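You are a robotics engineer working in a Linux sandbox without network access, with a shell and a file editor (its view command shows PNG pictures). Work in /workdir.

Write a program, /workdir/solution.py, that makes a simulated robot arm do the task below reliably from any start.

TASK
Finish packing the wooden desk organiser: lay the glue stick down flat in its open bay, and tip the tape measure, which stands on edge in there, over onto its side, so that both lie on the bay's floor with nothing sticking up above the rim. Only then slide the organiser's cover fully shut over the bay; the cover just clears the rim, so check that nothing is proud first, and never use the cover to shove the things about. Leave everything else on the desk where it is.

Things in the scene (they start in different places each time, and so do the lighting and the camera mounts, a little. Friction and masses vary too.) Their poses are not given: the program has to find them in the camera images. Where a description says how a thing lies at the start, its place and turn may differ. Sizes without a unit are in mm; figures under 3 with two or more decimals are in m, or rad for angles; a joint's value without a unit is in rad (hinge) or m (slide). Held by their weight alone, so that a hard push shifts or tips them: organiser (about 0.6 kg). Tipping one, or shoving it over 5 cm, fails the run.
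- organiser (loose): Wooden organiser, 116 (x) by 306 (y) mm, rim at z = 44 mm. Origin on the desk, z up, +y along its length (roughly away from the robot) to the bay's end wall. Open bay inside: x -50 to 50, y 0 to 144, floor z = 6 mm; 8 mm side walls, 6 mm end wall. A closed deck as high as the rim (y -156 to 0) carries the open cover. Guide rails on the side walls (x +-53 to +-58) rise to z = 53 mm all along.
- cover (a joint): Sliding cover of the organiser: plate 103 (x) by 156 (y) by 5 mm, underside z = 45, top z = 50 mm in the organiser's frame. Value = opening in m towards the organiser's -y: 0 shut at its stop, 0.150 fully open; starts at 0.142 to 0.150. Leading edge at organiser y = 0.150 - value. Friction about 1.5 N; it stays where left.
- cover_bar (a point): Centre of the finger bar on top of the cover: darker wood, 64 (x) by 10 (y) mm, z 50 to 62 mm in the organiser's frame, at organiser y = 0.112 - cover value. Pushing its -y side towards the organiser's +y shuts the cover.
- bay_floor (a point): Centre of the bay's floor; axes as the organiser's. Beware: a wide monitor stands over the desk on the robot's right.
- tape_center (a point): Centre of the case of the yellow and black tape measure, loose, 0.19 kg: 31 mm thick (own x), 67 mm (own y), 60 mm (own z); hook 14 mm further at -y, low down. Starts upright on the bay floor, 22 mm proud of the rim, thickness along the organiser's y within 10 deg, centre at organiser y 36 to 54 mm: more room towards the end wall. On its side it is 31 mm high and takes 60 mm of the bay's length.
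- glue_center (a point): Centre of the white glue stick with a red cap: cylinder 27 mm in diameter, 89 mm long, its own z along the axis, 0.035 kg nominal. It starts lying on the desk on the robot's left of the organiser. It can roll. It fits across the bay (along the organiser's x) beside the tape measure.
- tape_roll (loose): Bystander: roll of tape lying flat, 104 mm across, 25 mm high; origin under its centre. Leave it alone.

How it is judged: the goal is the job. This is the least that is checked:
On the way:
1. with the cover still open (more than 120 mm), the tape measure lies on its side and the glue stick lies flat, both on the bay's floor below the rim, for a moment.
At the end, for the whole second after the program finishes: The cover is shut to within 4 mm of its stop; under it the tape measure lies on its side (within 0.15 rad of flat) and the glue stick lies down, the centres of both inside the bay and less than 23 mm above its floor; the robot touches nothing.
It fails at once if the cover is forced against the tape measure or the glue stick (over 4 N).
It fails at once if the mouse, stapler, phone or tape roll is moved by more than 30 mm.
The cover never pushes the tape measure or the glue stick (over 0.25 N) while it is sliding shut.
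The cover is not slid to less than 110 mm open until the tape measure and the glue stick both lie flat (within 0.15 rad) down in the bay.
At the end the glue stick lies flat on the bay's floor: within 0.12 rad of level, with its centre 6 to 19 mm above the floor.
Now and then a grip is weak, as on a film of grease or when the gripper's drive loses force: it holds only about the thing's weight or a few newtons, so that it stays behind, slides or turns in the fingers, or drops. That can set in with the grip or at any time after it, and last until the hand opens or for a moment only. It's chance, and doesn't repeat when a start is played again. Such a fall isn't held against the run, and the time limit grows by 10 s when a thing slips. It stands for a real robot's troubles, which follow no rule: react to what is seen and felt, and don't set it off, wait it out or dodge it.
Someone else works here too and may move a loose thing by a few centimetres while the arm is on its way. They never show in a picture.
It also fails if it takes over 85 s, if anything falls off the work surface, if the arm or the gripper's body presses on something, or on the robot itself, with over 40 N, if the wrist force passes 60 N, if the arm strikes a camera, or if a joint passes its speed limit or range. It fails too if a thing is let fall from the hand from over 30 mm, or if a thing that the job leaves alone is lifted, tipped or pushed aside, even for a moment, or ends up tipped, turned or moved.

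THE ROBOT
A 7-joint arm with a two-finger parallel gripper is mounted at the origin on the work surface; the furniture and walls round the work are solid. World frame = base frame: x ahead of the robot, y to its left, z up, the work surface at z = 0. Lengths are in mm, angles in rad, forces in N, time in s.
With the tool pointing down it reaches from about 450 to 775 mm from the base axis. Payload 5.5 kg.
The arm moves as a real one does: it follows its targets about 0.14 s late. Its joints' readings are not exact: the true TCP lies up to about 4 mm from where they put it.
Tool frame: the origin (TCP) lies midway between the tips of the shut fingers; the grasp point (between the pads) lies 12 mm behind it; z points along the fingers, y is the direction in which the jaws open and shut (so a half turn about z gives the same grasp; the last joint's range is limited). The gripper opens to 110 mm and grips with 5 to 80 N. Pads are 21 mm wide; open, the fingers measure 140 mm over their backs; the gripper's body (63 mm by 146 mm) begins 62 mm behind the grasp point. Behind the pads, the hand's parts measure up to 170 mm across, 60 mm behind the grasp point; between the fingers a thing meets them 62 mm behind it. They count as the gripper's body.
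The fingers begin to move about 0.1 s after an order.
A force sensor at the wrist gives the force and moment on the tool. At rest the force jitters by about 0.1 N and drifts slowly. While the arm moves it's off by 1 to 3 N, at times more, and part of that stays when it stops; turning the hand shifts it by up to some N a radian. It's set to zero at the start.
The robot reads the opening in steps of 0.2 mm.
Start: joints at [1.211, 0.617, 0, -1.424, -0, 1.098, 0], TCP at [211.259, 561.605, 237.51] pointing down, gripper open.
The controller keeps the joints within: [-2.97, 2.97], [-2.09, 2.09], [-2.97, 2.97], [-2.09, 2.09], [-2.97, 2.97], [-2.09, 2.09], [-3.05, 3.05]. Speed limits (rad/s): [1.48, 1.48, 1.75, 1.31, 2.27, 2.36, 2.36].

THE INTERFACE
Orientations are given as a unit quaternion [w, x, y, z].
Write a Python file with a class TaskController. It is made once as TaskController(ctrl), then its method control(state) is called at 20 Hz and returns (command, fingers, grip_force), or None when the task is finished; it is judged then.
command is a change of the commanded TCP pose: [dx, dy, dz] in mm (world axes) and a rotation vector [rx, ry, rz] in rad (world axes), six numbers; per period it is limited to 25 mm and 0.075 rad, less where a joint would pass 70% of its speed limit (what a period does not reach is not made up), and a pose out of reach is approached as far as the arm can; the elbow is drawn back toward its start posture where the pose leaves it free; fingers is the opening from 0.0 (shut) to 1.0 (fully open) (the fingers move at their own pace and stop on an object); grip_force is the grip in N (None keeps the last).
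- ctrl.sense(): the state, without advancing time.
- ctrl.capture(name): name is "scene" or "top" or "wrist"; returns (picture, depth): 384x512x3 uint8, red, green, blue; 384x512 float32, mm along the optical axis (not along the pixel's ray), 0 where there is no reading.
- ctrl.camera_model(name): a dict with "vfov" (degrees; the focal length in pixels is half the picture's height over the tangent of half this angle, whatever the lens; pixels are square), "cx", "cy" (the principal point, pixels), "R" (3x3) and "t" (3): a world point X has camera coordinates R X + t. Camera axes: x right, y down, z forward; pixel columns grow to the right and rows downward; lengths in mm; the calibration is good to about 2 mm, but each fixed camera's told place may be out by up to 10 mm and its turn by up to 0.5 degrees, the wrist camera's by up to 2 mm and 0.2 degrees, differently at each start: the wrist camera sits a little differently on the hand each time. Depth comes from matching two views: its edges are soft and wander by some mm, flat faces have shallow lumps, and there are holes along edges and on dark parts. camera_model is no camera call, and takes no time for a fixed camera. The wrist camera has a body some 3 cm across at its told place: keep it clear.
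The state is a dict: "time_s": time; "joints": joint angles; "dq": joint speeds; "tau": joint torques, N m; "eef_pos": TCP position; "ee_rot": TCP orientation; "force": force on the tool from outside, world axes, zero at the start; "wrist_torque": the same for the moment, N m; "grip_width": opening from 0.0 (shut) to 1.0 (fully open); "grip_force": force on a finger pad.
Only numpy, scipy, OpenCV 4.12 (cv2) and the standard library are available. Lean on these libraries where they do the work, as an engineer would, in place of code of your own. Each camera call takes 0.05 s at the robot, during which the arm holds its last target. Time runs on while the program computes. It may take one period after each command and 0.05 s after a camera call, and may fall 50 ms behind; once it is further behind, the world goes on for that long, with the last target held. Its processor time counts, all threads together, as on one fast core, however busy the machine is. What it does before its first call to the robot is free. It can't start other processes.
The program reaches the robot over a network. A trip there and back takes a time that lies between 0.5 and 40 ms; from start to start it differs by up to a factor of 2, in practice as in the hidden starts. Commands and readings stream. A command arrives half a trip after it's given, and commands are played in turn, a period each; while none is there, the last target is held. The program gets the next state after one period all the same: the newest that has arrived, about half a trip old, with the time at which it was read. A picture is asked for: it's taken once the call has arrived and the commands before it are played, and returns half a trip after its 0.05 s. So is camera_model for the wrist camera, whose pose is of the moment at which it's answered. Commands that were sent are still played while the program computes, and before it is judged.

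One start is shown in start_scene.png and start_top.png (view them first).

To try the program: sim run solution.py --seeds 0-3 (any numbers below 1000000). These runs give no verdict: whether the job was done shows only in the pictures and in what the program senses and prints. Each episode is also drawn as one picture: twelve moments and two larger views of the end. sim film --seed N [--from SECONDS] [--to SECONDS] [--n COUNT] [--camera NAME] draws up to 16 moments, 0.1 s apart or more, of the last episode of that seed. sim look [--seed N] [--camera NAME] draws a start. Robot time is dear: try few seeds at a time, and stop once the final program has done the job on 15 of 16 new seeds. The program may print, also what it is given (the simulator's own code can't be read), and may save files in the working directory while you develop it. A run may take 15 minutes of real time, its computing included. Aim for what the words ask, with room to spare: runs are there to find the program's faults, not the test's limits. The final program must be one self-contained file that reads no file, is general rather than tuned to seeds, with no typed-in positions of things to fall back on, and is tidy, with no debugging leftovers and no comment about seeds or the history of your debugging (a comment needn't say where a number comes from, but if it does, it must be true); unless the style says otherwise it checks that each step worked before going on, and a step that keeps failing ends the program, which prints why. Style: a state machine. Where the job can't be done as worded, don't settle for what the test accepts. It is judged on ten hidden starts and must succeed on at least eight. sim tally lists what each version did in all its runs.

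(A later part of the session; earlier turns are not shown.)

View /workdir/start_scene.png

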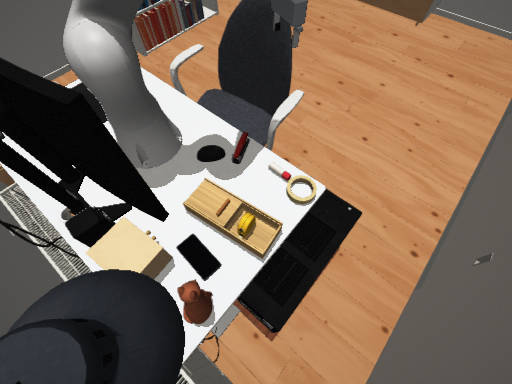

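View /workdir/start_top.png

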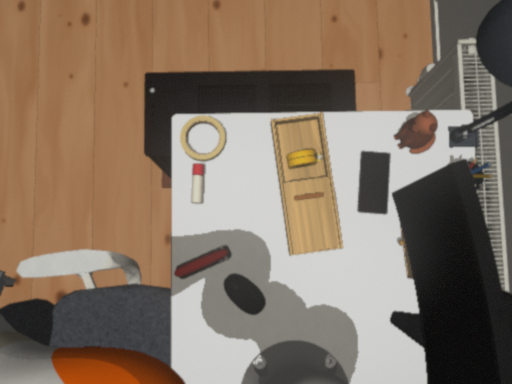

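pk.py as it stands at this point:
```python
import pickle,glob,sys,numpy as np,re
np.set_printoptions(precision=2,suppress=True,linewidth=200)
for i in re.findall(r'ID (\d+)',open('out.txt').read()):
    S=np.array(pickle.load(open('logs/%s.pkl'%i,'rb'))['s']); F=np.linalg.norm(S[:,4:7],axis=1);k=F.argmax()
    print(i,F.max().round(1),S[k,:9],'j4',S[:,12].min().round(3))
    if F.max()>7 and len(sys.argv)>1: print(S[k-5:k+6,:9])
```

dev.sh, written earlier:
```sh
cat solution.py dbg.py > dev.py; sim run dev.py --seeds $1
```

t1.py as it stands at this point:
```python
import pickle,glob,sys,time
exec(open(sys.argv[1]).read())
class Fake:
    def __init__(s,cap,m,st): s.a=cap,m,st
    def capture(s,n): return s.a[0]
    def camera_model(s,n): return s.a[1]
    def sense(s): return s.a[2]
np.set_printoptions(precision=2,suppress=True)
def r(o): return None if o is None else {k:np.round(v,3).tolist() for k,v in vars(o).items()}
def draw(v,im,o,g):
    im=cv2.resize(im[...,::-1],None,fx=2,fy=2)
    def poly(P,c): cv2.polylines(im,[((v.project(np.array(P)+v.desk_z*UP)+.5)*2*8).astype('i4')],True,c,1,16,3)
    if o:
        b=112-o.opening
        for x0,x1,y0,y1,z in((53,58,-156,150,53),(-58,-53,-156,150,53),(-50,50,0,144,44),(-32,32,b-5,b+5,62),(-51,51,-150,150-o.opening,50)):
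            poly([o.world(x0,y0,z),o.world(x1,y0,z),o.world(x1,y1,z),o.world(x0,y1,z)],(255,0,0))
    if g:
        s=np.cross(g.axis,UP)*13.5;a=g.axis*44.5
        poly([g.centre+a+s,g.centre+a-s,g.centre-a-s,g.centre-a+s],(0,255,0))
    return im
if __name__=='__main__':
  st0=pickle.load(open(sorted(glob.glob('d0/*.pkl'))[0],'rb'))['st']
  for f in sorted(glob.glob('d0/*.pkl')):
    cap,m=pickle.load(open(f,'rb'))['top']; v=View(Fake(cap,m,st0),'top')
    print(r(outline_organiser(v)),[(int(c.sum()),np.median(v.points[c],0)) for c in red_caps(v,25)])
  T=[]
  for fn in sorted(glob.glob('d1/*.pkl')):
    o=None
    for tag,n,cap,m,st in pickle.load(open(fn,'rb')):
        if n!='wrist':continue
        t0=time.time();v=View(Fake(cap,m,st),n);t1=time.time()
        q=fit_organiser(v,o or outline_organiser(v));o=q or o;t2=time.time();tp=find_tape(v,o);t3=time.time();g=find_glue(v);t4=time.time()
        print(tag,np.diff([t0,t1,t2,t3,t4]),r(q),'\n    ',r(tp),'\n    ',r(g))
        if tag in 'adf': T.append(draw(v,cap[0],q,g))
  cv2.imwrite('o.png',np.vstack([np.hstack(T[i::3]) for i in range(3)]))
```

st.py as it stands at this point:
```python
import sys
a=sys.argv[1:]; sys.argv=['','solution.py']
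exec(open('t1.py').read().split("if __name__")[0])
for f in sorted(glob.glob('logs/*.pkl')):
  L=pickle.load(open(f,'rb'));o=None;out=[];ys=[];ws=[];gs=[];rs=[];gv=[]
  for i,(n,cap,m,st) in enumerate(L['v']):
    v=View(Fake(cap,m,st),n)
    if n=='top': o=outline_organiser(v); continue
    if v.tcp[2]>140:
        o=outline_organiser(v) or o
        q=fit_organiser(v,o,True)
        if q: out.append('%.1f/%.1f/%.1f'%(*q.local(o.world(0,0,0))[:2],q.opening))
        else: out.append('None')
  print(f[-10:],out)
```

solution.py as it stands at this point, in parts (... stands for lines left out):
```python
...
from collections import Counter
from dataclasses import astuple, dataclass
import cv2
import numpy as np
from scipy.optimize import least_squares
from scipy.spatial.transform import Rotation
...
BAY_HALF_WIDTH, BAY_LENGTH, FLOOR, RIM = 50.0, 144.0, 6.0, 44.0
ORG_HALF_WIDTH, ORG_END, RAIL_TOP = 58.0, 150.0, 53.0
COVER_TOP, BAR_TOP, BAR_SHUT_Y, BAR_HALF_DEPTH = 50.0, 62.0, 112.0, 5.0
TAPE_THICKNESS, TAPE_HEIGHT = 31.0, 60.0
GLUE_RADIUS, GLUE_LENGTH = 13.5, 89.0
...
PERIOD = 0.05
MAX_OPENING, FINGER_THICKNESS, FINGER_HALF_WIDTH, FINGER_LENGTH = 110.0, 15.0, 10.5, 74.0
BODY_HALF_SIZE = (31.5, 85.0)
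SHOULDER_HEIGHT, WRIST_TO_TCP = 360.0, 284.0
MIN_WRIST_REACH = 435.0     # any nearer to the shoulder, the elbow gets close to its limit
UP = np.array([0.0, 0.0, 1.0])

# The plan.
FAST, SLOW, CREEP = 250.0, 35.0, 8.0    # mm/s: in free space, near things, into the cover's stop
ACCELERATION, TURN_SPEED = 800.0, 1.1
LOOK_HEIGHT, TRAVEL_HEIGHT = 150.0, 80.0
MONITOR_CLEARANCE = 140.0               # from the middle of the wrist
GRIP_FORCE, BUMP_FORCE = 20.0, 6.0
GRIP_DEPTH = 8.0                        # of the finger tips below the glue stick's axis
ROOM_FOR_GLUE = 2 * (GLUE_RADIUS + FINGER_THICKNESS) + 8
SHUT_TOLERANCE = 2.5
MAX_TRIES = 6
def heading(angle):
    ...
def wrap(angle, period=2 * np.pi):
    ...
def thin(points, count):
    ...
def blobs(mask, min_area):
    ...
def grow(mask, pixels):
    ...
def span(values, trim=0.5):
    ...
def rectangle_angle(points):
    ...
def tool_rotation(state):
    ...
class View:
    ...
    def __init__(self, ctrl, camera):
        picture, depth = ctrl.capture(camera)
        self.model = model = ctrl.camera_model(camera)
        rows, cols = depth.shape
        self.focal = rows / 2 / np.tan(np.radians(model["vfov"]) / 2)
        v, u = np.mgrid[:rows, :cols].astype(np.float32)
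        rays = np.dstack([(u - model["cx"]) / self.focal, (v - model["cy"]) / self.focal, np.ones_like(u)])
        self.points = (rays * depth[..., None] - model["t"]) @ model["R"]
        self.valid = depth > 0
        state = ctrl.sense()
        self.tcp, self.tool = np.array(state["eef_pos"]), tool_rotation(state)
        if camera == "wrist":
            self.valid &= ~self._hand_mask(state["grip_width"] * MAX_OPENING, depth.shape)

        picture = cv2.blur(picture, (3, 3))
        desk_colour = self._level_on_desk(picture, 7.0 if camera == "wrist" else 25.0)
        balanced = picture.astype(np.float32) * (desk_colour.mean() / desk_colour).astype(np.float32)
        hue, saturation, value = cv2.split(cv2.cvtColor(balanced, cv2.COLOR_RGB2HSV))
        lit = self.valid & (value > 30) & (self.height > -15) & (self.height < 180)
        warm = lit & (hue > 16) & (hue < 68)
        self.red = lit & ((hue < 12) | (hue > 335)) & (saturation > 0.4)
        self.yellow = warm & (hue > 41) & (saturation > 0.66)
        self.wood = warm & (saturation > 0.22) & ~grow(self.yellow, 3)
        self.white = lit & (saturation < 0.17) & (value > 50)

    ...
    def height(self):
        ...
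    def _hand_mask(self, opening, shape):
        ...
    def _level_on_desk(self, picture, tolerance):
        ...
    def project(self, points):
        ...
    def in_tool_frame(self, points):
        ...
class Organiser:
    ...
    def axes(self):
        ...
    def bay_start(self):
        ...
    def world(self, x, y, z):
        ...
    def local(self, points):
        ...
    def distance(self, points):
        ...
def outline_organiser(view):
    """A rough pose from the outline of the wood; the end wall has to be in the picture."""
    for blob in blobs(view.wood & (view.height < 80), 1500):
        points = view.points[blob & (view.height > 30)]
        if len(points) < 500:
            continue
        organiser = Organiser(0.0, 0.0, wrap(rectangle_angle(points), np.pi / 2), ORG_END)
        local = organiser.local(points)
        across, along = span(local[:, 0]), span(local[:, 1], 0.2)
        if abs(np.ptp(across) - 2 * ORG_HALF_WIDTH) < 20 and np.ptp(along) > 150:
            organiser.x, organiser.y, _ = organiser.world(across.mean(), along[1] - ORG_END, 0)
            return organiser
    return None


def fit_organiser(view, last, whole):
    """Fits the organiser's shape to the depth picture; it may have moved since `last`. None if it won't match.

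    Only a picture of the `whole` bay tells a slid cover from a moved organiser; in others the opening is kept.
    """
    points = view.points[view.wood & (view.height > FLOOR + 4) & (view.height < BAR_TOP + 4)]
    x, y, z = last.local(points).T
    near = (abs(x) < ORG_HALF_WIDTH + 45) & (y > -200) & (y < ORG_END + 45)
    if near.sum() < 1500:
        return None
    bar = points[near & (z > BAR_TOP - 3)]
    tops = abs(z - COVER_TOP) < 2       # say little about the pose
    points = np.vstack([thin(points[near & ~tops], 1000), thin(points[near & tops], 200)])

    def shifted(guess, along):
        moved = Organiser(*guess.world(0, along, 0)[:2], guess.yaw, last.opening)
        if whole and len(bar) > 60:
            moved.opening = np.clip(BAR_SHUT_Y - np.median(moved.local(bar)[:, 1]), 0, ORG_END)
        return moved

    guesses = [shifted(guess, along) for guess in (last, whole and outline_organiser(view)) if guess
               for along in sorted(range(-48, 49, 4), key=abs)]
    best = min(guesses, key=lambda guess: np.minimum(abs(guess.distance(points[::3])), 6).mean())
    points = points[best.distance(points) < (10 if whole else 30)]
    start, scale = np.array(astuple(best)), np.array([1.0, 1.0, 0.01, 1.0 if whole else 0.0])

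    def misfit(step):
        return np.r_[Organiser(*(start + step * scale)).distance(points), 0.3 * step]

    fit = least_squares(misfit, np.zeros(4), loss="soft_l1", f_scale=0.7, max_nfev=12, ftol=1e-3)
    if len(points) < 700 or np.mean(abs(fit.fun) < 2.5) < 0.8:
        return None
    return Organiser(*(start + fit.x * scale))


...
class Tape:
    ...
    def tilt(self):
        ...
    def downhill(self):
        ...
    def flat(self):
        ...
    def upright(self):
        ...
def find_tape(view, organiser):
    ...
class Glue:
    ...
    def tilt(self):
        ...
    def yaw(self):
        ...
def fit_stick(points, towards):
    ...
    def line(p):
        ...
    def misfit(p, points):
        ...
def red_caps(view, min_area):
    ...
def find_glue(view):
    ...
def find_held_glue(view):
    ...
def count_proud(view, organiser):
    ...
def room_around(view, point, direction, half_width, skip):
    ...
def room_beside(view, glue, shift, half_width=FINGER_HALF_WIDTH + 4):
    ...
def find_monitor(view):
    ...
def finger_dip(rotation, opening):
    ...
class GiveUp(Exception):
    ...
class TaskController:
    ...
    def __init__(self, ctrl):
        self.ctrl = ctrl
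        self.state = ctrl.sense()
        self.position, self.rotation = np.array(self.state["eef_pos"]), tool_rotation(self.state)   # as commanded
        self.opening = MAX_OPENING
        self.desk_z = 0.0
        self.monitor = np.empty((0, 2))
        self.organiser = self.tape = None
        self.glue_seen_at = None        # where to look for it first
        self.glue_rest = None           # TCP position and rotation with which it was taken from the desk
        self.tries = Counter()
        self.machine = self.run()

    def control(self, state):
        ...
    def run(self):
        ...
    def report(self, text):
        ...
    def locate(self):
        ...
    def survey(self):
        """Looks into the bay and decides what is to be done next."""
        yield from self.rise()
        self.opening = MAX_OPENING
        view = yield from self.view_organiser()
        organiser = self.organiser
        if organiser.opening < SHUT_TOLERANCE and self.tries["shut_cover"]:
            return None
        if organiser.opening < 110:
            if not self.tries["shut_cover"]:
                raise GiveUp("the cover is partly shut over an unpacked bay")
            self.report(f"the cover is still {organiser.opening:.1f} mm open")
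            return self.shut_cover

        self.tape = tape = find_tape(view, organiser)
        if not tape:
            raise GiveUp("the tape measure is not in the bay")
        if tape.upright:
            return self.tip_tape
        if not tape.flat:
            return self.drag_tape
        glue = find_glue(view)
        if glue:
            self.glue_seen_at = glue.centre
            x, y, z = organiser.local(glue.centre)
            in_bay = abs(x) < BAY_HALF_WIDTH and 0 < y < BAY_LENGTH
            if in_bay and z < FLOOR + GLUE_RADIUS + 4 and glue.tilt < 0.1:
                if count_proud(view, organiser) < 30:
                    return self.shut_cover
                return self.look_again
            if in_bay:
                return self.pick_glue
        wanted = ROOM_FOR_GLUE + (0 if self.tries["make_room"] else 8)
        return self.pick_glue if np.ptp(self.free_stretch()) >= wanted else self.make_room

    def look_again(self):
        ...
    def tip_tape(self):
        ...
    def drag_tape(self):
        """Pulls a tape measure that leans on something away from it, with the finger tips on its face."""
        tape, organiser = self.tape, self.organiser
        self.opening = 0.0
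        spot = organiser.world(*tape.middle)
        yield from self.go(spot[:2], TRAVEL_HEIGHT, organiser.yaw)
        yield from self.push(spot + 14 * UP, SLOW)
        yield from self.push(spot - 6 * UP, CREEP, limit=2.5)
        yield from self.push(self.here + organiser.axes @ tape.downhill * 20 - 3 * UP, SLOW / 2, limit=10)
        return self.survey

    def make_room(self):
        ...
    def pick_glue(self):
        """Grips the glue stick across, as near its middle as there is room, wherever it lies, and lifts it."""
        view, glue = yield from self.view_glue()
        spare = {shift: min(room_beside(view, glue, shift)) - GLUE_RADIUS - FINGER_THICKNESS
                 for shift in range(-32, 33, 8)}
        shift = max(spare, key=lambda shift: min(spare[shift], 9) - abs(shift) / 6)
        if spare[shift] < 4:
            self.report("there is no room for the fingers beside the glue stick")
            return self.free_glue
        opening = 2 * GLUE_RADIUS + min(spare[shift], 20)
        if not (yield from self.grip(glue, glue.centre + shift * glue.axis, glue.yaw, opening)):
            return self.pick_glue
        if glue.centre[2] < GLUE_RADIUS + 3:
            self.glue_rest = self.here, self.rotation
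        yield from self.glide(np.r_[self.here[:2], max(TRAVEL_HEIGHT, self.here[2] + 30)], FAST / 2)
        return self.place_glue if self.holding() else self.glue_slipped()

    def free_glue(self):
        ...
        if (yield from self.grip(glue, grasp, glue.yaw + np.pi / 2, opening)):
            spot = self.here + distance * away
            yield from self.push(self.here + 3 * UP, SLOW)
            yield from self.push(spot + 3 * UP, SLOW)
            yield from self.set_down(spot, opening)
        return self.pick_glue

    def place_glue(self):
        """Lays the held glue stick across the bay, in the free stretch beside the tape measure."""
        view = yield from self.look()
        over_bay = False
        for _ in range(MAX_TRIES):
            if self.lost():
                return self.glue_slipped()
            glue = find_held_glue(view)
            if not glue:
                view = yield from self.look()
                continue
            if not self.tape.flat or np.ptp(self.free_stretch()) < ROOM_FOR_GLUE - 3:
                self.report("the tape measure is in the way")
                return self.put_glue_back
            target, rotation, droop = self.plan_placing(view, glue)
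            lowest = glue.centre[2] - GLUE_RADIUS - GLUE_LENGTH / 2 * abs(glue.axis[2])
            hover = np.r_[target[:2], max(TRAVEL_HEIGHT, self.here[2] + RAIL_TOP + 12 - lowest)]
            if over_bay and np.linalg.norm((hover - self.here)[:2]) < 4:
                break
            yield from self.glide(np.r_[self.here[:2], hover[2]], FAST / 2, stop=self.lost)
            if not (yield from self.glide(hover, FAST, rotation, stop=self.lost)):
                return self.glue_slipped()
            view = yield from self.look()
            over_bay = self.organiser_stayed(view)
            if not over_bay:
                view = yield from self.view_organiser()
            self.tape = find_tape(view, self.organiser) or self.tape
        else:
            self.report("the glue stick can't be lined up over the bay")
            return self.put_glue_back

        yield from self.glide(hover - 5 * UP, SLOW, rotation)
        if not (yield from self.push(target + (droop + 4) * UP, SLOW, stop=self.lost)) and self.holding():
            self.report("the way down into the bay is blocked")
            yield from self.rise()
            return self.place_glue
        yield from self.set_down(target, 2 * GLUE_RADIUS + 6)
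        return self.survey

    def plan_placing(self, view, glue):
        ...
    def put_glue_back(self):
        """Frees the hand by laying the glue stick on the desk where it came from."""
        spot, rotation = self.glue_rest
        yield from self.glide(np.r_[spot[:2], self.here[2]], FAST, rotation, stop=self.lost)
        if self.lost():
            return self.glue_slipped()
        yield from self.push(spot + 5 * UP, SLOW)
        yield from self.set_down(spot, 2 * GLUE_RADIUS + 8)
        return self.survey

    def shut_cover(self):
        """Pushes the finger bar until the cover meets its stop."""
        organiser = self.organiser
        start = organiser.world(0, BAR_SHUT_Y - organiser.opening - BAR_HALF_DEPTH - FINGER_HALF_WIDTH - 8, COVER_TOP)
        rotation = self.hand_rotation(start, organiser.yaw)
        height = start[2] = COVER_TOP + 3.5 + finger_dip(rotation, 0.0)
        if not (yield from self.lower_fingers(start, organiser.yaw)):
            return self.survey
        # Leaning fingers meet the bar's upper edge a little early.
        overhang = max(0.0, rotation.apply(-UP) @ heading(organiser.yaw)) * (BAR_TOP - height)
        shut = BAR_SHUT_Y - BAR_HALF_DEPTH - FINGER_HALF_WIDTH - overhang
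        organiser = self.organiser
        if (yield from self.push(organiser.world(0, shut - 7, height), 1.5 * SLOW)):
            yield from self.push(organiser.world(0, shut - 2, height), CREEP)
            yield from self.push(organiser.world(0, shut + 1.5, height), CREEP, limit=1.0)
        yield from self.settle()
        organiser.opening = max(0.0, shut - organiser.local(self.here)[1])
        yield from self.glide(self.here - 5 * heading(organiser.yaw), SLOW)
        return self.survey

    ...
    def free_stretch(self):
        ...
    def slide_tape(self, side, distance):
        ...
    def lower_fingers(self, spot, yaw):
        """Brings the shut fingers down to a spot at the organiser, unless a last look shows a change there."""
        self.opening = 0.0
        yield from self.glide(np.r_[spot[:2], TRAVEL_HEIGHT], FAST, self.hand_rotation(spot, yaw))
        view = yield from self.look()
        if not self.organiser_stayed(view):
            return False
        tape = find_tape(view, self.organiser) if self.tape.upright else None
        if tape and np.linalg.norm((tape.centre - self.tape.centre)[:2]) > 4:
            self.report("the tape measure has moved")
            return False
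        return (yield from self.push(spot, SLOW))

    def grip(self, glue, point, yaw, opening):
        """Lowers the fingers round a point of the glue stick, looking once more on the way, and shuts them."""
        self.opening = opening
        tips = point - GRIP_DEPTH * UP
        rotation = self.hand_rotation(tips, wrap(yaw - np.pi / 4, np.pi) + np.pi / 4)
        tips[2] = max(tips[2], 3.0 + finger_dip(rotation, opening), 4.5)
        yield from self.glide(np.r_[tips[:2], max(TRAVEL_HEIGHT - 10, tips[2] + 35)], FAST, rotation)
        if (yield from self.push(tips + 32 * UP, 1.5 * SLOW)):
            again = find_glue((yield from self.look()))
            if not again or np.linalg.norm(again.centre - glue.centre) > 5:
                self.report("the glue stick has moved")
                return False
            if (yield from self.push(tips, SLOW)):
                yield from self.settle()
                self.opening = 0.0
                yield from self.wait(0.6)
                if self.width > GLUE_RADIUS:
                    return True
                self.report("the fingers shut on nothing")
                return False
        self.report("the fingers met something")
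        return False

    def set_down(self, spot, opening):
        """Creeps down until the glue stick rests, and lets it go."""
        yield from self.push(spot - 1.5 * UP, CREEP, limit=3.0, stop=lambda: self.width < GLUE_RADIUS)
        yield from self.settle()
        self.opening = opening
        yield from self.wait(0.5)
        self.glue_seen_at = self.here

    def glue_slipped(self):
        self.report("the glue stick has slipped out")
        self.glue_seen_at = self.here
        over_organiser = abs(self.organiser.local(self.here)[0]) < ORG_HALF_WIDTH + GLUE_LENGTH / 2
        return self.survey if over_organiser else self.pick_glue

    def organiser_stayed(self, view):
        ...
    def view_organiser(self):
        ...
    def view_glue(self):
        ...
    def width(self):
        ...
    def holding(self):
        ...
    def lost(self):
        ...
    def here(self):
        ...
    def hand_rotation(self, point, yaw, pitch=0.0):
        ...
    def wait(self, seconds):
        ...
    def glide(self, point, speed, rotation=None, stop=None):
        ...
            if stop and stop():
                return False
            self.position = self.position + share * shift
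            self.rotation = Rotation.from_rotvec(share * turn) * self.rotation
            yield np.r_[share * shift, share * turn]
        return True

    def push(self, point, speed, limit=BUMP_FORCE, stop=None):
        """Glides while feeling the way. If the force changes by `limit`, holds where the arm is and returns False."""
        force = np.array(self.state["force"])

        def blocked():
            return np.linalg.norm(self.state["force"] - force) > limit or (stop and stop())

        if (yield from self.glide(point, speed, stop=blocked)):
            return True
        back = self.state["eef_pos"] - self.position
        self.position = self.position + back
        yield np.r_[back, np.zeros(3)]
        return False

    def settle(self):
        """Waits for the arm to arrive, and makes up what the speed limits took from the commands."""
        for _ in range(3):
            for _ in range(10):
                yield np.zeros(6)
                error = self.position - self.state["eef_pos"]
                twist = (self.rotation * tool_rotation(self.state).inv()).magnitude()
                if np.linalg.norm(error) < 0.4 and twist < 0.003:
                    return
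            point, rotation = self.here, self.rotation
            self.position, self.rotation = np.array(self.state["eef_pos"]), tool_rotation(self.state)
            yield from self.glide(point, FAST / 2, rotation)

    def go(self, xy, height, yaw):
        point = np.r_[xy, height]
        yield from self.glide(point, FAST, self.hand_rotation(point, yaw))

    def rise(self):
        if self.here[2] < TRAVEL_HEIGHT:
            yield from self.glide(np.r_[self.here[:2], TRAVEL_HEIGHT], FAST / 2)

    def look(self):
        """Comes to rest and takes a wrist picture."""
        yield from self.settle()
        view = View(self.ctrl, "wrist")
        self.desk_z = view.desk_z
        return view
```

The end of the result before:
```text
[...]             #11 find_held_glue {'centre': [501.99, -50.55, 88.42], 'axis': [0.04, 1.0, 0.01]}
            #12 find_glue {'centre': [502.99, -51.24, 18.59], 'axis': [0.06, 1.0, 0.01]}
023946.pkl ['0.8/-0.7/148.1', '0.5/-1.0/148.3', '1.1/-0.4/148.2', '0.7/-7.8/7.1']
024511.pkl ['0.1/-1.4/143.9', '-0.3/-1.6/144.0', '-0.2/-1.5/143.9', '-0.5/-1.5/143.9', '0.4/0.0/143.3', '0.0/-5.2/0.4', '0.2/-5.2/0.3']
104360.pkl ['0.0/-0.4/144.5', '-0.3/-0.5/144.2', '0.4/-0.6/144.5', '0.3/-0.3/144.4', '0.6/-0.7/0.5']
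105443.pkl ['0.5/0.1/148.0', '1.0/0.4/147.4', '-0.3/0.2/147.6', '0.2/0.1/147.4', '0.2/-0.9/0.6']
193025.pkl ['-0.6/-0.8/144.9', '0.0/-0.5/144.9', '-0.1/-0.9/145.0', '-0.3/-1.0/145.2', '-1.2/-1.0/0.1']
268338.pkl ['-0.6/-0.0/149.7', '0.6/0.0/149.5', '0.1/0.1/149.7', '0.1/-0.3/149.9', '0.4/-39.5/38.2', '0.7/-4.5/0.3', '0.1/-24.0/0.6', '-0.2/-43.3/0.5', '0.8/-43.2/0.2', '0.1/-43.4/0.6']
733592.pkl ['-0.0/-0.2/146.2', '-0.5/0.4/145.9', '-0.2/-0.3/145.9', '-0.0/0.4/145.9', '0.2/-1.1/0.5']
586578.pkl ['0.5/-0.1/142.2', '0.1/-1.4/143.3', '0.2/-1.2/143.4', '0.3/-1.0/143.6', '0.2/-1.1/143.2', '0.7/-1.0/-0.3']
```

```bash
cd /workdir; cat > ed.py <<'E'
s=open('solution.py').read()
def rep(a,b,new):
    global s
    i=s.index(a); j=s.index(b,i); s=s[:i]+new+s[j:]
def sub(a,b):
    global s
    assert s.count(a)==1,(a,s.count(a)); s=s.replace(a,b)
def save(): open('solution.py','w').write(s)
E
python3 - <<'E'
exec(open('ed.py').read())
sub("np.ptp(along) > 150","np.ptp(along) > 130")
rep("    bar = points[near & (z > BAR_TOP - 3)]","    best = min(",'''    raised, bar = points[near & (z > 30)], points[near & (z > BAR_TOP - 3)]
    tops = abs(z - COVER_TOP) < 2       # say little about the pose
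    points = np.vstack([thin(points[near & ~tops], 1000), thin(points[near & tops], 200)])

    def shifted(guess, along):
        return Organiser(*guess.world(0, along, 0)[:2], guess.yaw, last.opening)

    def from_end_and_bar(guess):
        local = guess.local(raised)
        lane = local[abs(local[:, 0]) < ORG_HALF_WIDTH + 3, 1]
        guess = shifted(guess, span(lane, 0.2)[1] - ORG_END if len(lane) else 0)
        if len(bar) > 60:
            guess.opening = np.clip(BAR_SHUT_Y - np.median(guess.local(bar)[:, 1]), 0, ORG_END)
        return guess

    if whole:
        guesses = [from_end_and_bar(guess) for guess in (last, outline_organiser(view)) if guess]
    else:
        guesses = [shifted(last, along) for along in sorted(range(-48, 49, 4), key=abs)]
''')
sub('''FAST, SLOW, CREEP = 250.0, 35.0, 8.0    # mm/s: in free space, near things, into the cover's stop
''','''FAST, SLOW = 250.0, 35.0                # mm/s: in free space, and pushing loose things
CAREFUL, CREEP = 16.0, 6.0              # mm/s: where the stiff arm might meet something, and where it will
''')
rep('    def push(','    def go(','''    def push(self, point, speed, limit=BUMP_FORCE, stop=None):
        """Glides while feeling the way. If the force changes by `limit`, backs off a little and returns False."""
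        force, way = np.array(self.state["force"]), point - self.here

        def blocked():
            return np.linalg.norm(self.state["force"] - force) > limit or (stop and stop())

        if (yield from self.glide(point, speed, stop=blocked)):
            return True
        back = self.state["eef_pos"] - self.position - 0.5 * way / np.linalg.norm(way)
        self.position = self.position + back
        yield np.r_[back, np.zeros(3)]
        return False

    def descend(self, point, careful_from, stop=None):
        """Goes down to a point, feeling the way, and slowly from the height where something might be met."""
        if careful_from < self.here[2]:
            above = np.r_[point[:2], max(careful_from, point[2])]
            if not (yield from self.push(above, 2 * SLOW, stop=stop)):
                return False
        return (yield from self.push(point, CAREFUL, stop=stop))

    def settle(self):
        """Waits for the arm to arrive, and makes up what the speed limits took from the commands."""
        for _ in range(3):
            for _ in range(10):
                yield np.zeros(6)
                error = np.linalg.norm(self.position - self.state["eef_pos"])
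                twist = (self.rotation * tool_rotation(self.state).inv()).magnitude()
                if error < 0.4 and twist < 0.003:
                    return
            if error < 2 and twist < 0.01:
                return
            point, rotation = self.here, self.rotation
            self.position, self.rotation = np.array(self.state["eef_pos"]), tool_rotation(self.state)
            yield from self.glide(point, FAST / 2, rotation)

''')
sub('''        return (yield from self.push(spot, SLOW))
''','''        return (yield from self.descend(spot, FLOOR + TAPE_HEIGHT + 2 if self.tape.upright else BAR_TOP + 2))
''')
rep('''        if (yield from self.push(tips + 32 * UP''','    def glue_slipped','''        if (yield from self.descend(tips + 30 * UP, 0.0 if self.clear_of_organiser(tips) else BAR_TOP)):
            again = find_glue((yield from self.look()))
            if not again or np.linalg.norm(again.centre - glue.centre) > 5:
                self.report("the glue stick has moved")
                return False
            if (yield from self.push(tips, CAREFUL)):
                yield from self.settle()
                self.opening = 0.0
                yield from self.wait(0.4)
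                if self.width > GLUE_RADIUS and self.state["grip_force"] > GRIP_FORCE / 2:
                    return True
                self.report("the grip is not firm")
                self.opening = opening
                yield from self.wait(0.4)
                return False
        self.report("the fingers met something")
        return False

    def set_down(self, spot, opening):
        """Creeps down until the glue stick all but rests, and lets it go."""
        yield from self.push(spot + 0.7 * UP, CREEP, limit=3.0, stop=lambda: self.width < GLUE_RADIUS)
        yield from self.wait(0.1)
        self.opening = opening
        yield from self.wait(0.5)
        self.glue_seen_at = self.here

    def clear_of_organiser(self, point):
        return abs(self.organiser.local(point)[0]) > ORG_HALF_WIDTH + MAX_OPENING / 2

''')
sub('''        over_organiser = abs(self.organiser.local(self.here)[0]) < ORG_HALF_WIDTH + GLUE_LENGTH / 2
        return self.survey if over_organiser else self.pick_glue
''','''        return self.pick_glue if self.clear_of_organiser(self.here) else self.survey
''')
sub('''        if not (yield from self.push(target + (droop + 4) * UP, SLOW, stop=self.lost)) and self.holding():
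''','''        down = yield from self.descend(target + (droop + 4) * UP, target[2] + droop + RAIL_TOP - FLOOR, self.lost)
        if not down and self.holding():
''')
sub("        yield from self.push(spot + 5 * UP, SLOW)\n","        yield from self.descend(spot + 5 * UP, 45.0)\n")
sub('''        yield from self.push(spot + 14 * UP, SLOW)
''','''        yield from self.descend(spot + 14 * UP, BAR_TOP + 8)
''')
sub('''            self.report(f"the cover is still''','''            if organiser.opening > self.opening_at_push - 1.5:
                raise GiveUp(f"the cover sticks {organiser.opening:.0f} mm short of its stop")
            self.report(f"the cover is still''')
sub('''        organiser = self.organiser
        if (yield from self.push(organiser.world(0, shut - 7''','''        organiser = self.organiser
        self.opening_at_push = organiser.opening
        if (yield from self.push(organiser.world(0, shut - 7''')
sub('''        if not (yield from self.lower_fingers(start, organiser.yaw)):
            return self.survey
        # Leaning''','''        self.opening_at_push = np.inf
        if not (yield from self.lower_fingers(start, organiser.yaw)):
            return self.survey
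        # Leaning''')
sub('''        self.tries = Counter()
''','''        self.opening_at_push = np.inf   # the cover's opening before it was last pushed
        self.tries = Counter()
''')
sub('''        if careful_from < self.here[2]:
''','''        if careful_from < self.here[2]:
''')
save()
E
python3 st.py;  sh dev.sh 9,10,12-15 > out.txt; grep -v '#' out.txt | grep -v SURVEY; python3 pk.py
```

```text
023946.pkl ['0.8/-0.7/148.1', '0.5/-1.0/148.3', '1.1/-0.4/148.2', '0.8/-1.1/0.5']
024511.pkl ['0.1/-1.4/143.9', '-0.3/-1.6/144.0', '-0.2/-1.5/143.9', '-0.5/-1.5/143.9', '0.4/0.0/143.3', '-0.0/-5.2/0.4', '0.2/-5.2/0.3']
104360.pkl ['0.0/-0.4/144.5', '-0.3/-0.5/144.2', '0.4/-0.6/144.5', '0.3/-0.3/144.4', '0.6/-0.7/0.5']
105443.pkl ['0.5/0.1/148.0', '1.0/0.4/147.4', '-0.3/0.2/147.6', '0.2/0.1/147.4', '0.2/-0.9/0.6']
193025.pkl ['-0.6/-0.8/144.9', '0.0/-0.5/144.9', '-0.1/-0.9/145.0', '-0.3/-1.0/145.2', '-1.2/-1.0/0.1']
268338.pkl ['-0.6/-0.0/149.7', '0.6/0.0/149.5', '0.1/0.1/149.7', '0.1/-0.3/149.9', '0.4/-1.5/0.5', '0.7/-4.5/0.3', '0.1/-24.0/0.6', '-0.2/-43.3/0.5', '0.8/-43.2/0.2', '0.1/-43.4/0.6']
733592.pkl ['-0.0/-0.2/146.2', '-0.5/0.4/145.9', '-0.2/-0.3/145.9', '-0.0/0.4/145.9', '0.3/-1.1/0.5']
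586578.pkl ['0.5/-0.1/142.2', '0.1/-1.4/143.3', '0.2/-1.2/143.4', '0.3/-1.0/143.6', '0.2/-1.1/143.2', '0.7/-1.4/0.3']
seed 9: ran (41.47 s, 0.23 s of it while the program computed)
  peaks (forces smoothed over 0.04 s; joint_speed as a share of its limit): {'wrist_N': 2.58, 'joint_speed': 0.58}; upsets: ['glue_stick was moved 22 mm at 1.7 s']
  printed:
    ID 1799225581518535
      0.0 s  LOCATE
      3.5 s  TIP_TAPE
      8.4 s  MAKE_ROOM
     15.0 s  PICK_GLUE
     22.6 s  PLACE_GLUE
     32.2 s  SHUT_COVER
            stopped 38.5667 [ 0.12 94.83 56.77] [-2.61 -0.99  0.83]
     40.1 s  done: both things lie in the bay and the cover is shut
seed 10: ran (40.78 s, 0.33 s of it while the program computed)
  peaks (forces smoothed over 0.04 s; joint_speed as a share of its limit): {'wrist_N': 2.67, 'joint_speed': 0.54}
  printed:
    ID 1799225581431131
      0.0 s  LOCATE
      3.5 s  TIP_TAPE
      8.4 s  MAKE_ROOM
     15.5 s  PICK_GLUE
     21.8 s  PLACE_GLUE
     31.3 s  SHUT_COVER
            stopped 37.8 [ 0.11 95.48 54.49] [-2.45  0.15  1.3 ]
     39.4 s  done: both things lie in the bay and the cover is shut
seed 12: ran (39.61 s, 0.32 s of it while the program computed)
  peaks (forces smoothed over 0.04 s; joint_speed as a share of its limit): {'wrist_N': 3.17, 'joint_speed': 0.49}
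  printed:
    ID 1799225581418280
      0.0 s  LOCATE
      3.0 s  TIP_TAPE
      7.9 s  MAKE_ROOM
     14.6 s  PICK_GLUE
     20.9 s  PLACE_GLUE
     30.3 s  SHUT_COVER
            stopped 36.65 [ 0.07 93.96 54.21] [-2.7  -0.07  1.98]
     38.2 s  done: both things lie in the bay and the cover is shut
seed 13: ran (41.53 s, 0.31 s of it while the program computed)
  peaks (forces smoothed over 0.04 s; joint_speed as a share of its limit): {'wrist_N': 2.69, 'joint_speed': 0.51}; upsets: ['glue_stick was moved 32 mm at 1.2 s']
  printed:
    ID 1799225581460877
      0.0 s  LOCATE
      3.4 s  TIP_TAPE
      8.3 s  MAKE_ROOM
     15.3 s  PICK_GLUE
     22.6 s  PLACE_GLUE
     32.2 s  SHUT_COVER
            stopped 38.55 [ 0.11 94.59 54.35] [-1.55  0.48  1.3 ]
     40.1 s  done: both things lie in the bay and the cover is shut
seed 14: ran (40.55 s, 0.32 s of it while the program computed)
  peaks (forces smoothed over 0.04 s; joint_speed as a share of its limit): {'wrist_N': 3.19, 'joint_speed': 0.48}
  printed:
    ID 1799225616355497
      0.0 s  LOCATE
      3.2 s  TIP_TAPE
      8.0 s  MAKE_ROOM
     14.9 s  PICK_GLUE
     21.1 s  PLACE_GLUE
     31.2 s  SHUT_COVER
            stopped 37.5917 [ 0.09 94.5  54.59] [-2.5  -0.71  1.66]
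     39.1 s  done: both things lie in the bay and the cover is shut
seed 15: ran (41.16 s, 0.37 s of it while the program computed)
  peaks (forces smoothed over 0.04 s; joint_speed as a share of its limit): {'wrist_N': 2.91, 'joint_speed': 0.47}
  printed:
    ID 1799225616564617
      0.0 s  LOCATE
      3.1 s  TIP_TAPE
      7.9 s  MAKE_ROOM
     15.1 s  PICK_GLUE
     22.4 s  PLACE_GLUE
     32.0 s  SHUT_COVER
            stopped 38.1917 [ 0.08 93.79 54.24] [-2.32 -0.19  1.38]
     39.7 s  done: both things lie in the bay and the cover is shut
seed 9 drawn, picture: /workdir/pics/film_32_9.png
seed 10 drawn, picture: /workdir/pics/film_32_10.png
seed 12 drawn, picture: /workdir/pics/film_32_12.png
seed 13 drawn, picture: /workdir/pics/film_32_13.png
seed 14 drawn, picture: /workdir/pics/film_32_14.png
seed 15 drawn, picture: /workdir/pics/film_32_15.png
6 run
1799225581518535 3.6 [ 35.12   0.67 -29.83  56.77   2.29  -2.66   0.81   0.51   0.85] j4 -2.043
1799225581431131 3.3 [35.2   0.19 20.53 54.47  2.42 -1.91  1.19  0.51  0.83] j4 -2.026
1799225581418280 3.5 [33.8   0.34 -6.08 54.23  2.05 -1.48  2.43  0.51  0.86] j4 -2.037
1799225581460877 3.5 [  8.64  -0.15  59.3  135.74  -1.2    2.23   2.48  44.26   0.  ] j4 -2.026
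1799225616355497 3.6 [37.54  0.09 95.   54.59  0.44 -3.19  1.58  0.51  1.46] j4 -2.026
1799225616564617 3.8 [   0.45 -415.2  -343.89  234.27   -3.08   -1.91   -1.08  109.97    0.  ] j4 -2.026
```

```bash
cd /workdir; grep -B1 done: out.txt | grep fit; cat > cs.py <<'E'
import sys
sys.argv=['','solution.py']
src=open('t1.py').read().split("if __name__")[0].replace("open(sys.argv[1]).read()","open(sys.argv[1]).read().replace('        lit = self','        self.hsv=np.dstack([hue,saturation,value])\\n        lit = self')")
exec(src)
np.set_printoptions(precision=2,suppress=True,linewidth=250)
for f in sorted(glob.glob('logs/*.pkl'))[2:]:
  L=pickle.load(open(f,'rb'));o=None;D={k:[] for k in('wood','tape','body','cap')};fr=[]
  for i,(n,cap,m,st) in enumerate(L['v']):
    v=View(Fake(cap,m,st),n)
    if n=='top': o=outline_organiser(v); continue
    q=fit_organiser(v,o,v.tcp[2]>140)
    inner=lambda k:cv2.erode(k.astype('u1'),np.ones((5,5)))>0
    if q and (v.tcp[2]>140 or abs(q.local(v.tcp)[0])<30):
        o=q;l=o.local(v.points)
        d=o.distance(v.points[::2,::2].reshape(-1,3)).reshape(192,256)
        k=(abs(d)<1.5)&v.valid[::2,::2]&(l[::2,::2,2]>4)&(abs(l[::2,::2,0])<50)
        D['wood'].append(np.median(v.hsv[::2,::2][k],0)); D['wood']+=list(np.percentile(v.hsv[::2,::2][k],[5,95],axis=0))
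        if v.yellow.sum()>300: D['tape']+=list(np.percentile(v.hsv[inner(v.yellow)],[10,90],axis=0))
    g=find_glue(v) or find_held_glue(v)
    if g:
        p=v.points-g.centre;t=p@g.axis;rr=np.linalg.norm(np.cross(p,g.axis),axis=2)
        k=inner(v.valid&(abs(rr-13.5)<2.5)&(t>-40)&(t<12)&(p[...,2]>3))
        if k.sum()>30:D['body']+=list(np.percentile(v.hsv[k],[10,90],axis=0))
        k=inner(v.valid&(abs(rr-13.5)<2.5)&(t>25)&(t<42)&(p[...,2]>3))
        if k.sum()>10:
            h=v.hsv[k];h[:,0]=(h[:,0]+180)%360-180;D['cap']+=list(np.percentile(h,[10,90],axis=0))
  def mm(k,c): a=np.array(D[k])[:,c]; return '%.2f-%.2f'%(a.min(),a.max()) if c==1 else '%.0f..%.0f'%(a.min(),a.max())
  print(f[-10:-4],' | '.join(k+' '+' '.join(mm(k,c) for c in range(3) if (k,c)!=('body',0)) for k in D if D[k]))
E
python3 cs.py
```

View /workdir/pics/film_32_9.png

```text
            #13 fit_organiser {'x': 468.43, 'y': -75.26, 'yaw': 0.15, 'opening': 0.45}
            #12 fit_organiser {'x': 468.88, 'y': -53.46, 'yaw': -0.17, 'opening': 0.51}
            #12 fit_organiser {'x': 474.4, 'y': 45.03, 'yaw': 0.14, 'opening': 0.52}
            #13 fit_organiser {'x': 472.03, 'y': -11.15, 'yaw': -0.15, 'opening': 0.45}
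            #12 fit_organiser {'x': 466.09, 'y': -9.42, 'yaw': 0.19, 'opening': 0.42}
            #12 fit_organiser {'x': 467.91, 'y': 54.73, 'yaw': -0.22, 'opening': -0.82}
104360 wood 30..49 0.32-0.63 69..199 | tape 46..57 0.96-1.00 103..198 | body 0.00-0.09 114..176 | cap -5..-4 0.74-0.78 122..182
105443 wood 26..44 0.34-0.65 86..218 | tape 43..57 0.95-1.00 109..217 | body 0.03-0.21 126..216 | cap -6..-2 0.74-0.77 110..213
193025 wood 28..40 0.38-0.61 70..217 | tape 45..50 0.92-1.00 86..189 | body 0.05-0.11 100..217 | cap -6..-4 0.71-0.77 89..213
268338 wood 28..37 0.33-0.61 85..217 | tape 43..56 0.77-1.00 123..217 | body 0.00-0.12 118..207 | cap -4..3 0.45-0.69 118..203
733592 wood 27..37 0.37-0.60 94..220 | tape 46..51 0.93-1.00 115..222 | body 0.03-0.08 111..213 | cap -6..-4 0.72-0.78 96..168
586578 wood 29..34 0.39-0.61 77..202 | tape 47..50 0.96-1.00 132..205 | body 0.04-0.07 110..201 | cap -6..-5 0.73-0.77 93..183
418280 wood 28..36 0.37-0.60 74..215 | tape 46..57 0.93-1.00 102..218 | body 0.01-0.08 138..217 | cap -6..-4 0.71-0.75 115..210
431131 wood 27..37 0.37-0.61 96..220 | tape 46..51 0.94-1.00 115..222 | body 0.04-0.08 111..213 | cap -6..-4 0.72-0.77 96..170
460877 wood 28..37 0.39-0.58 86..206 | tape 45..48 0.82-0.95 111..147 | body 0.05-0.07 111..190 | cap -5..-2 0.58-0.72 106..132
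518535 wood 28..37 0.34-0.59 85..217 | tape 43..56 0.77-1.00 123..217 | body 0.00-0.12 118..207 | cap -4..2 0.46-0.69 120..203
355497 wood 29..37 0.29-0.56 84..199 | tape 44..51 0.78-1.00 109..216 | body 0.04-0.08 107..201 | cap -6..-1 0.51-0.74 95..183
564617 wood 28..45 0.33-0.57 74..210 | tape 43..58 0.80-1.00 96..212 | body 0.01-0.13 109..192 | cap -5..2 0.51-0.68 99..192
```

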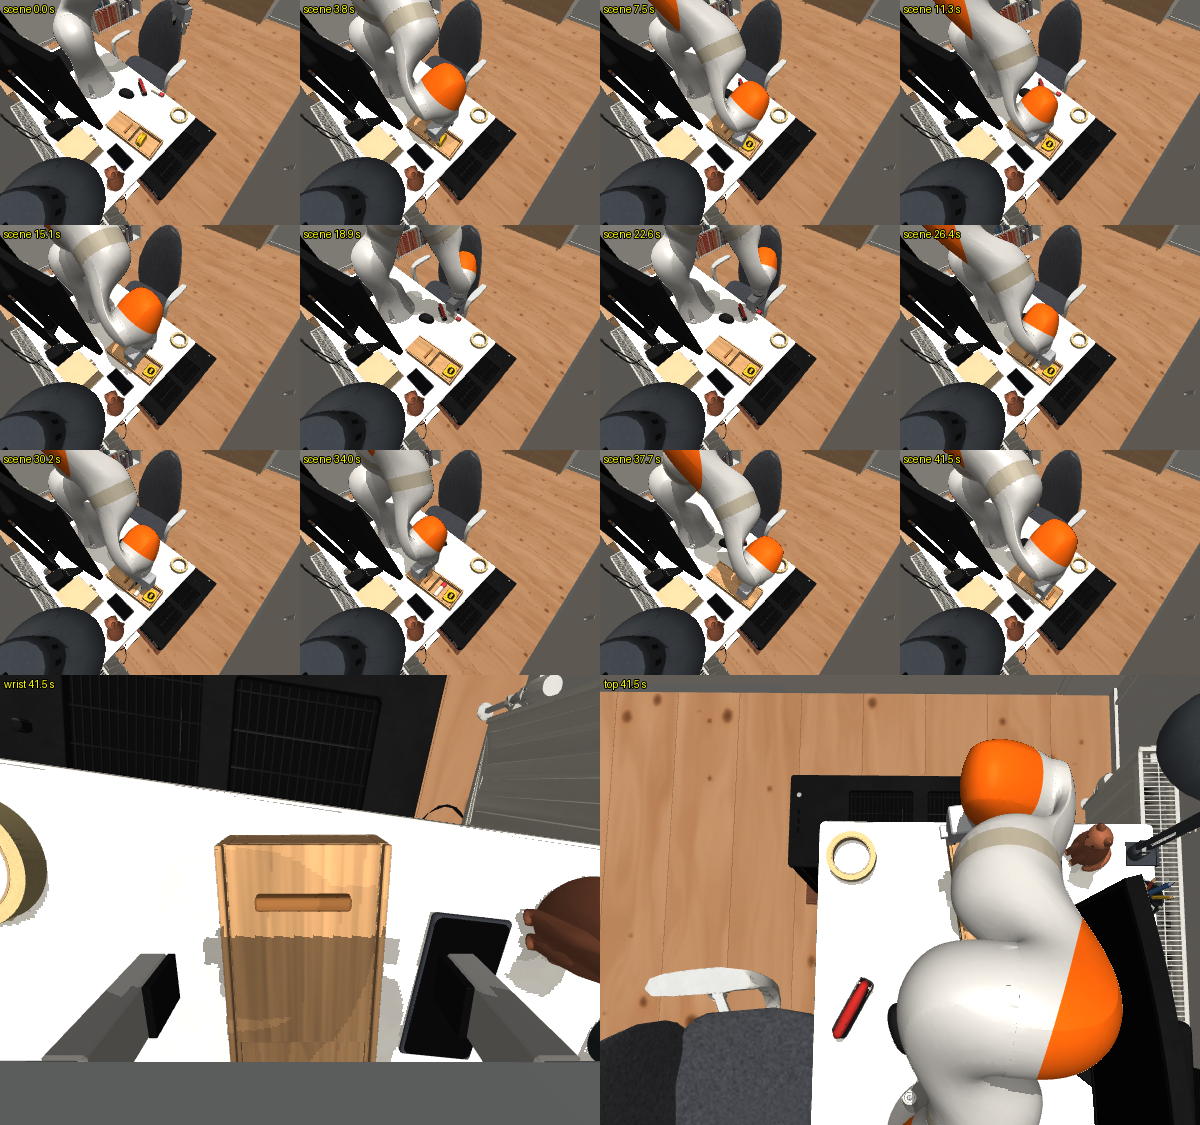

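```bash
cd /workdir; python3 - <<'E'
exec(open('ed.py').read())
sub("(saturation > 0.4)","(saturation > 0.33)")
sub("warm & (hue > 41) & (saturation > 0.66)","warm & (saturation + 0.015 * (hue - 45) > 0.68)")
sub("(saturation < 0.17)","(saturation < 0.2)")
save()
E
cat > inj.py <<'E'

_B2=TaskController
class TaskController(_B2):
    n=0; done=False
    def control(s,st):
        o=_B2.control(s,st)
        if o and MODE=='drop' and s.tries['place_glue']==1 and s.n<5 and (s.n or s.organiser.local(st['eef_pos'])[0]>ARG):
            s.n+=1; return o[0],0.33,o[2]
        return o
    def tip_tape(s):
        if MODE in('lean','slid') and not s.done:
            s.done=True
            t=s.tape;o=s.organiser
            yield from s.lower_fingers(o.world(0,t.near-13,FLOOR+12),o.yaw)
            yield from s.push(o.world(0,ARG-15.5-10.5,18),SLOW); yield from s.settle()
            if MODE=='lean':
                p=s.here-4*heading(o.yaw); yield from s.glide(p,SLOW); p[2]=55; yield from s.glide(p,SLOW)
                yield from s.push(p+24*heading(o.yaw)+7*UP,SLOW); yield from s.push(p+46*heading(o.yaw)+7*UP,SLOW)
            return s.survey
        return (yield from _B2.tip_tape(s))
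    def report(s,t):
        _B2.report(s,t)
        if MODE=='org' and t in('TIP_TAPE','PLACE_GLUE','SHUT_COVER') and s.tries[t.lower()]==0:
            d={'TIP_TAPE':(20,-20),'PLACE_GLUE':(-30,8),'SHUT_COVER':(25,0)}[t]; s.organiser.x+=d[0]; s.organiser.y+=d[1]
    def pick_glue(s):
        if MODE=='free' and not s.done: s.done=True; return s.free_glue
        return (yield from _B2.pick_glue(s))
    def place_glue(s):
        if MODE=='free' and s.tries['place_glue']==1: return s.put_glue_back
        return (yield from _B2.place_glue(s))
if MODE=='free':
    _rb=room_beside
    def room_beside(v,g,sh,hw=14.5):
        r=_rb(v,g,sh,hw)
        return np.array([r[0],15.]) if hw>20 else r
E
cat > inj.sh <<'E'
(cat solution.py dbg.py; echo "MODE,ARG='$1',$2"; cat inj.py) > dev_$3.py; sim run dev_$3.py --seeds $3 > out_$3.txt; rm dev_$3.py
E
sh inj.sh drop -150 20; sh inj.sh drop -70 21; sh inj.sh drop -35 22; sh inj.sh lean 78 23; sh inj.sh org 0 24;  sh inj.sh free 0 25; cat out_2[0-5].txt > out.txt; grep -v '#' out.txt
```

```text
seed 20: ran (51.13 s, 0.33 s of it while the program computed)
  peaks (forces smoothed over 0.04 s; joint_speed as a share of its limit): {'wrist_N': 3.14, 'joint_speed': 0.48}; upsets: ['glue_stick was moved 26 mm at 1.2 s']
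  printed:
    ID 1799225843328256
      0.0 s  LOCATE
      0.1 s  SURVEY
      3.4 s  TIP_TAPE
      7.1 s  SURVEY
      8.2 s  MAKE_ROOM
     13.8 s  SURVEY
     15.3 s  PICK_GLUE
     21.9 s  PLACE_GLUE
     23.9 s  the glue stick has slipped out
     23.9 s  SURVEY
     25.2 s  PICK_GLUE
     32.6 s  PLACE_GLUE
     39.2 s  SURVEY
     41.9 s  SHUT_COVER
            stopped 48.1667 [ 0.12 94.1  54.2 ] [-2.17 -0.76  1.33]
     48.5 s  SURVEY
     49.7 s  done: both things lie in the bay and the cover is shut
seed 20 drawn, picture: /workdir/pics/film_33_20.png
1 run
seed 21: ran (34.73 s, 0.33 s of it while the program computed)
  peaks (forces smoothed over 0.04 s; joint_speed as a share of its limit): {'wrist_N': 2.78, 'joint_speed': 0.47}
  printed:
    ID 1799225889727064
      0.0 s  LOCATE
      0.1 s  SURVEY
      3.5 s  TIP_TAPE
      7.3 s  SURVEY
      8.4 s  MAKE_ROOM
     14.0 s  SURVEY
     15.5 s  PICK_GLUE
     21.7 s  PLACE_GLUE
     23.9 s  the glue stick has slipped out
     23.9 s  SURVEY
     25.8 s  SHUT_COVER
            stopped 31.8 [ 0.13 93.31 56.25] [-2.29 -0.8   1.1 ]
     32.1 s  SURVEY
     33.3 s  done: both things lie in the bay and the cover is shut
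seed 21 drawn, picture: /workdir/pics/film_34_21.png
1 run
seed 22: ran (35.18 s, 0.15 s of it while the program computed)
  peaks (forces smoothed over 0.04 s; joint_speed as a share of its limit): {'wrist_N': 2.98, 'joint_speed': 0.49}
  printed:
    ID 1799225928125271
      0.0 s  LOCATE
      0.1 s  SURVEY
      3.2 s  TIP_TAPE
      6.8 s  SURVEY
      8.0 s  MAKE_ROOM
     13.1 s  SURVEY
     14.6 s  PICK_GLUE
     20.8 s  PLACE_GLUE
     23.6 s  the glue stick has slipped out
     23.6 s  SURVEY
     25.6 s  SHUT_COVER
            stopped 32.2333 [ 0.06 95.64 54.33] [-2.5  -0.86  1.53]
     32.5 s  SURVEY
     33.8 s  done: both things lie in the bay and the cover is shut
seed 22 drawn, picture: /workdir/pics/film_35_22.png
1 run
seed 23: ran (39.26 s, 0.3 s of it while the program computed)
  peaks (forces smoothed over 0.04 s; joint_speed as a share of its limit): {'wrist_N': 3.13, 'joint_speed': 0.56}; upsets: ['glue_stick was moved 27 mm at 1.3 s']
  printed:
    ID 1799225969359389
      0.0 s  LOCATE
      0.1 s  SURVEY
      3.5 s  TIP_TAPE
     11.8 s  SURVEY
     13.0 s  PICK_GLUE
     20.1 s  PLACE_GLUE
     27.1 s  SURVEY
     29.8 s  SHUT_COVER
            stopped 36.2667 [ 0.08 94.92 54.59] [-2.89 -0.34  0.55]
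     36.6 s  SURVEY
     37.8 s  done: both things lie in the bay and the cover is shut
seed 23 drawn, picture: /workdir/pics/film_36_23.png
1 run
seed 24: ran (53.61 s, 0.89 s of it while the program computed)
  peaks (forces smoothed over 0.04 s; joint_speed as a share of its limit): {'wrist_N': 3.34, 'joint_speed': 0.47}; upsets: ['glue_stick was moved 35 mm at 1.4 s']
  printed:
    ID 1799226017112134
      0.0 s  LOCATE
      0.1 s  SURVEY
      3.0 s  TIP_TAPE
      4.1 s  the organiser is not where it was
      4.1 s  SURVEY
      6.0 s  TIP_TAPE
      9.6 s  SURVEY
     10.8 s  MAKE_ROOM
     16.4 s  SURVEY
     17.9 s  PICK_GLUE
     25.1 s  PLACE_GLUE
     27.8 s  the organiser is not where it was
     38.6 s  SURVEY
     41.3 s  SHUT_COVER
     42.4 s  the organiser is not where it was
     42.4 s  SURVEY
     44.5 s  SHUT_COVER
            stopped 50.6167 [ 0.01 92.72 54.74] [-2.43  0.29  1.24]
     50.9 s  SURVEY
     52.2 s  done: both things lie in the bay and the cover is shut
seed 24 drawn, picture: /workdir/pics/film_37_24.png
1 run
seed 25: ran (58.2 s, 0.24 s of it while the program computed)
  peaks (forces smoothed over 0.04 s; joint_speed as a share of its limit): {'wrist_N': 2.91, 'joint_speed': 0.54}
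  printed:
    ID 1799226078781498
      0.0 s  LOCATE
      0.1 s  SURVEY
      3.5 s  TIP_TAPE
      7.2 s  SURVEY
      8.3 s  MAKE_ROOM
     13.8 s  SURVEY
     15.3 s  PICK_GLUE
     15.3 s  FREE_GLUE
     17.2 s  there is no room for the fingers at its ends either
     17.2 s  SURVEY
     19.1 s  PICK_GLUE
     25.8 s  PLACE_GLUE
     25.8 s  PUT_GLUE_BACK
     30.0 s  SURVEY
     32.6 s  PICK_GLUE
     39.3 s  PLACE_GLUE
     46.1 s  SURVEY
     48.8 s  SHUT_COVER
            stopped 55.225 [ 0.11 95.38 54.84] [-2.31  0.37  1.4 ]
     55.5 s  SURVEY
     56.8 s  done: both things lie in the bay and the cover is shut
seed 25 drawn, picture: /workdir/pics/film_38_25.png
1 run
```

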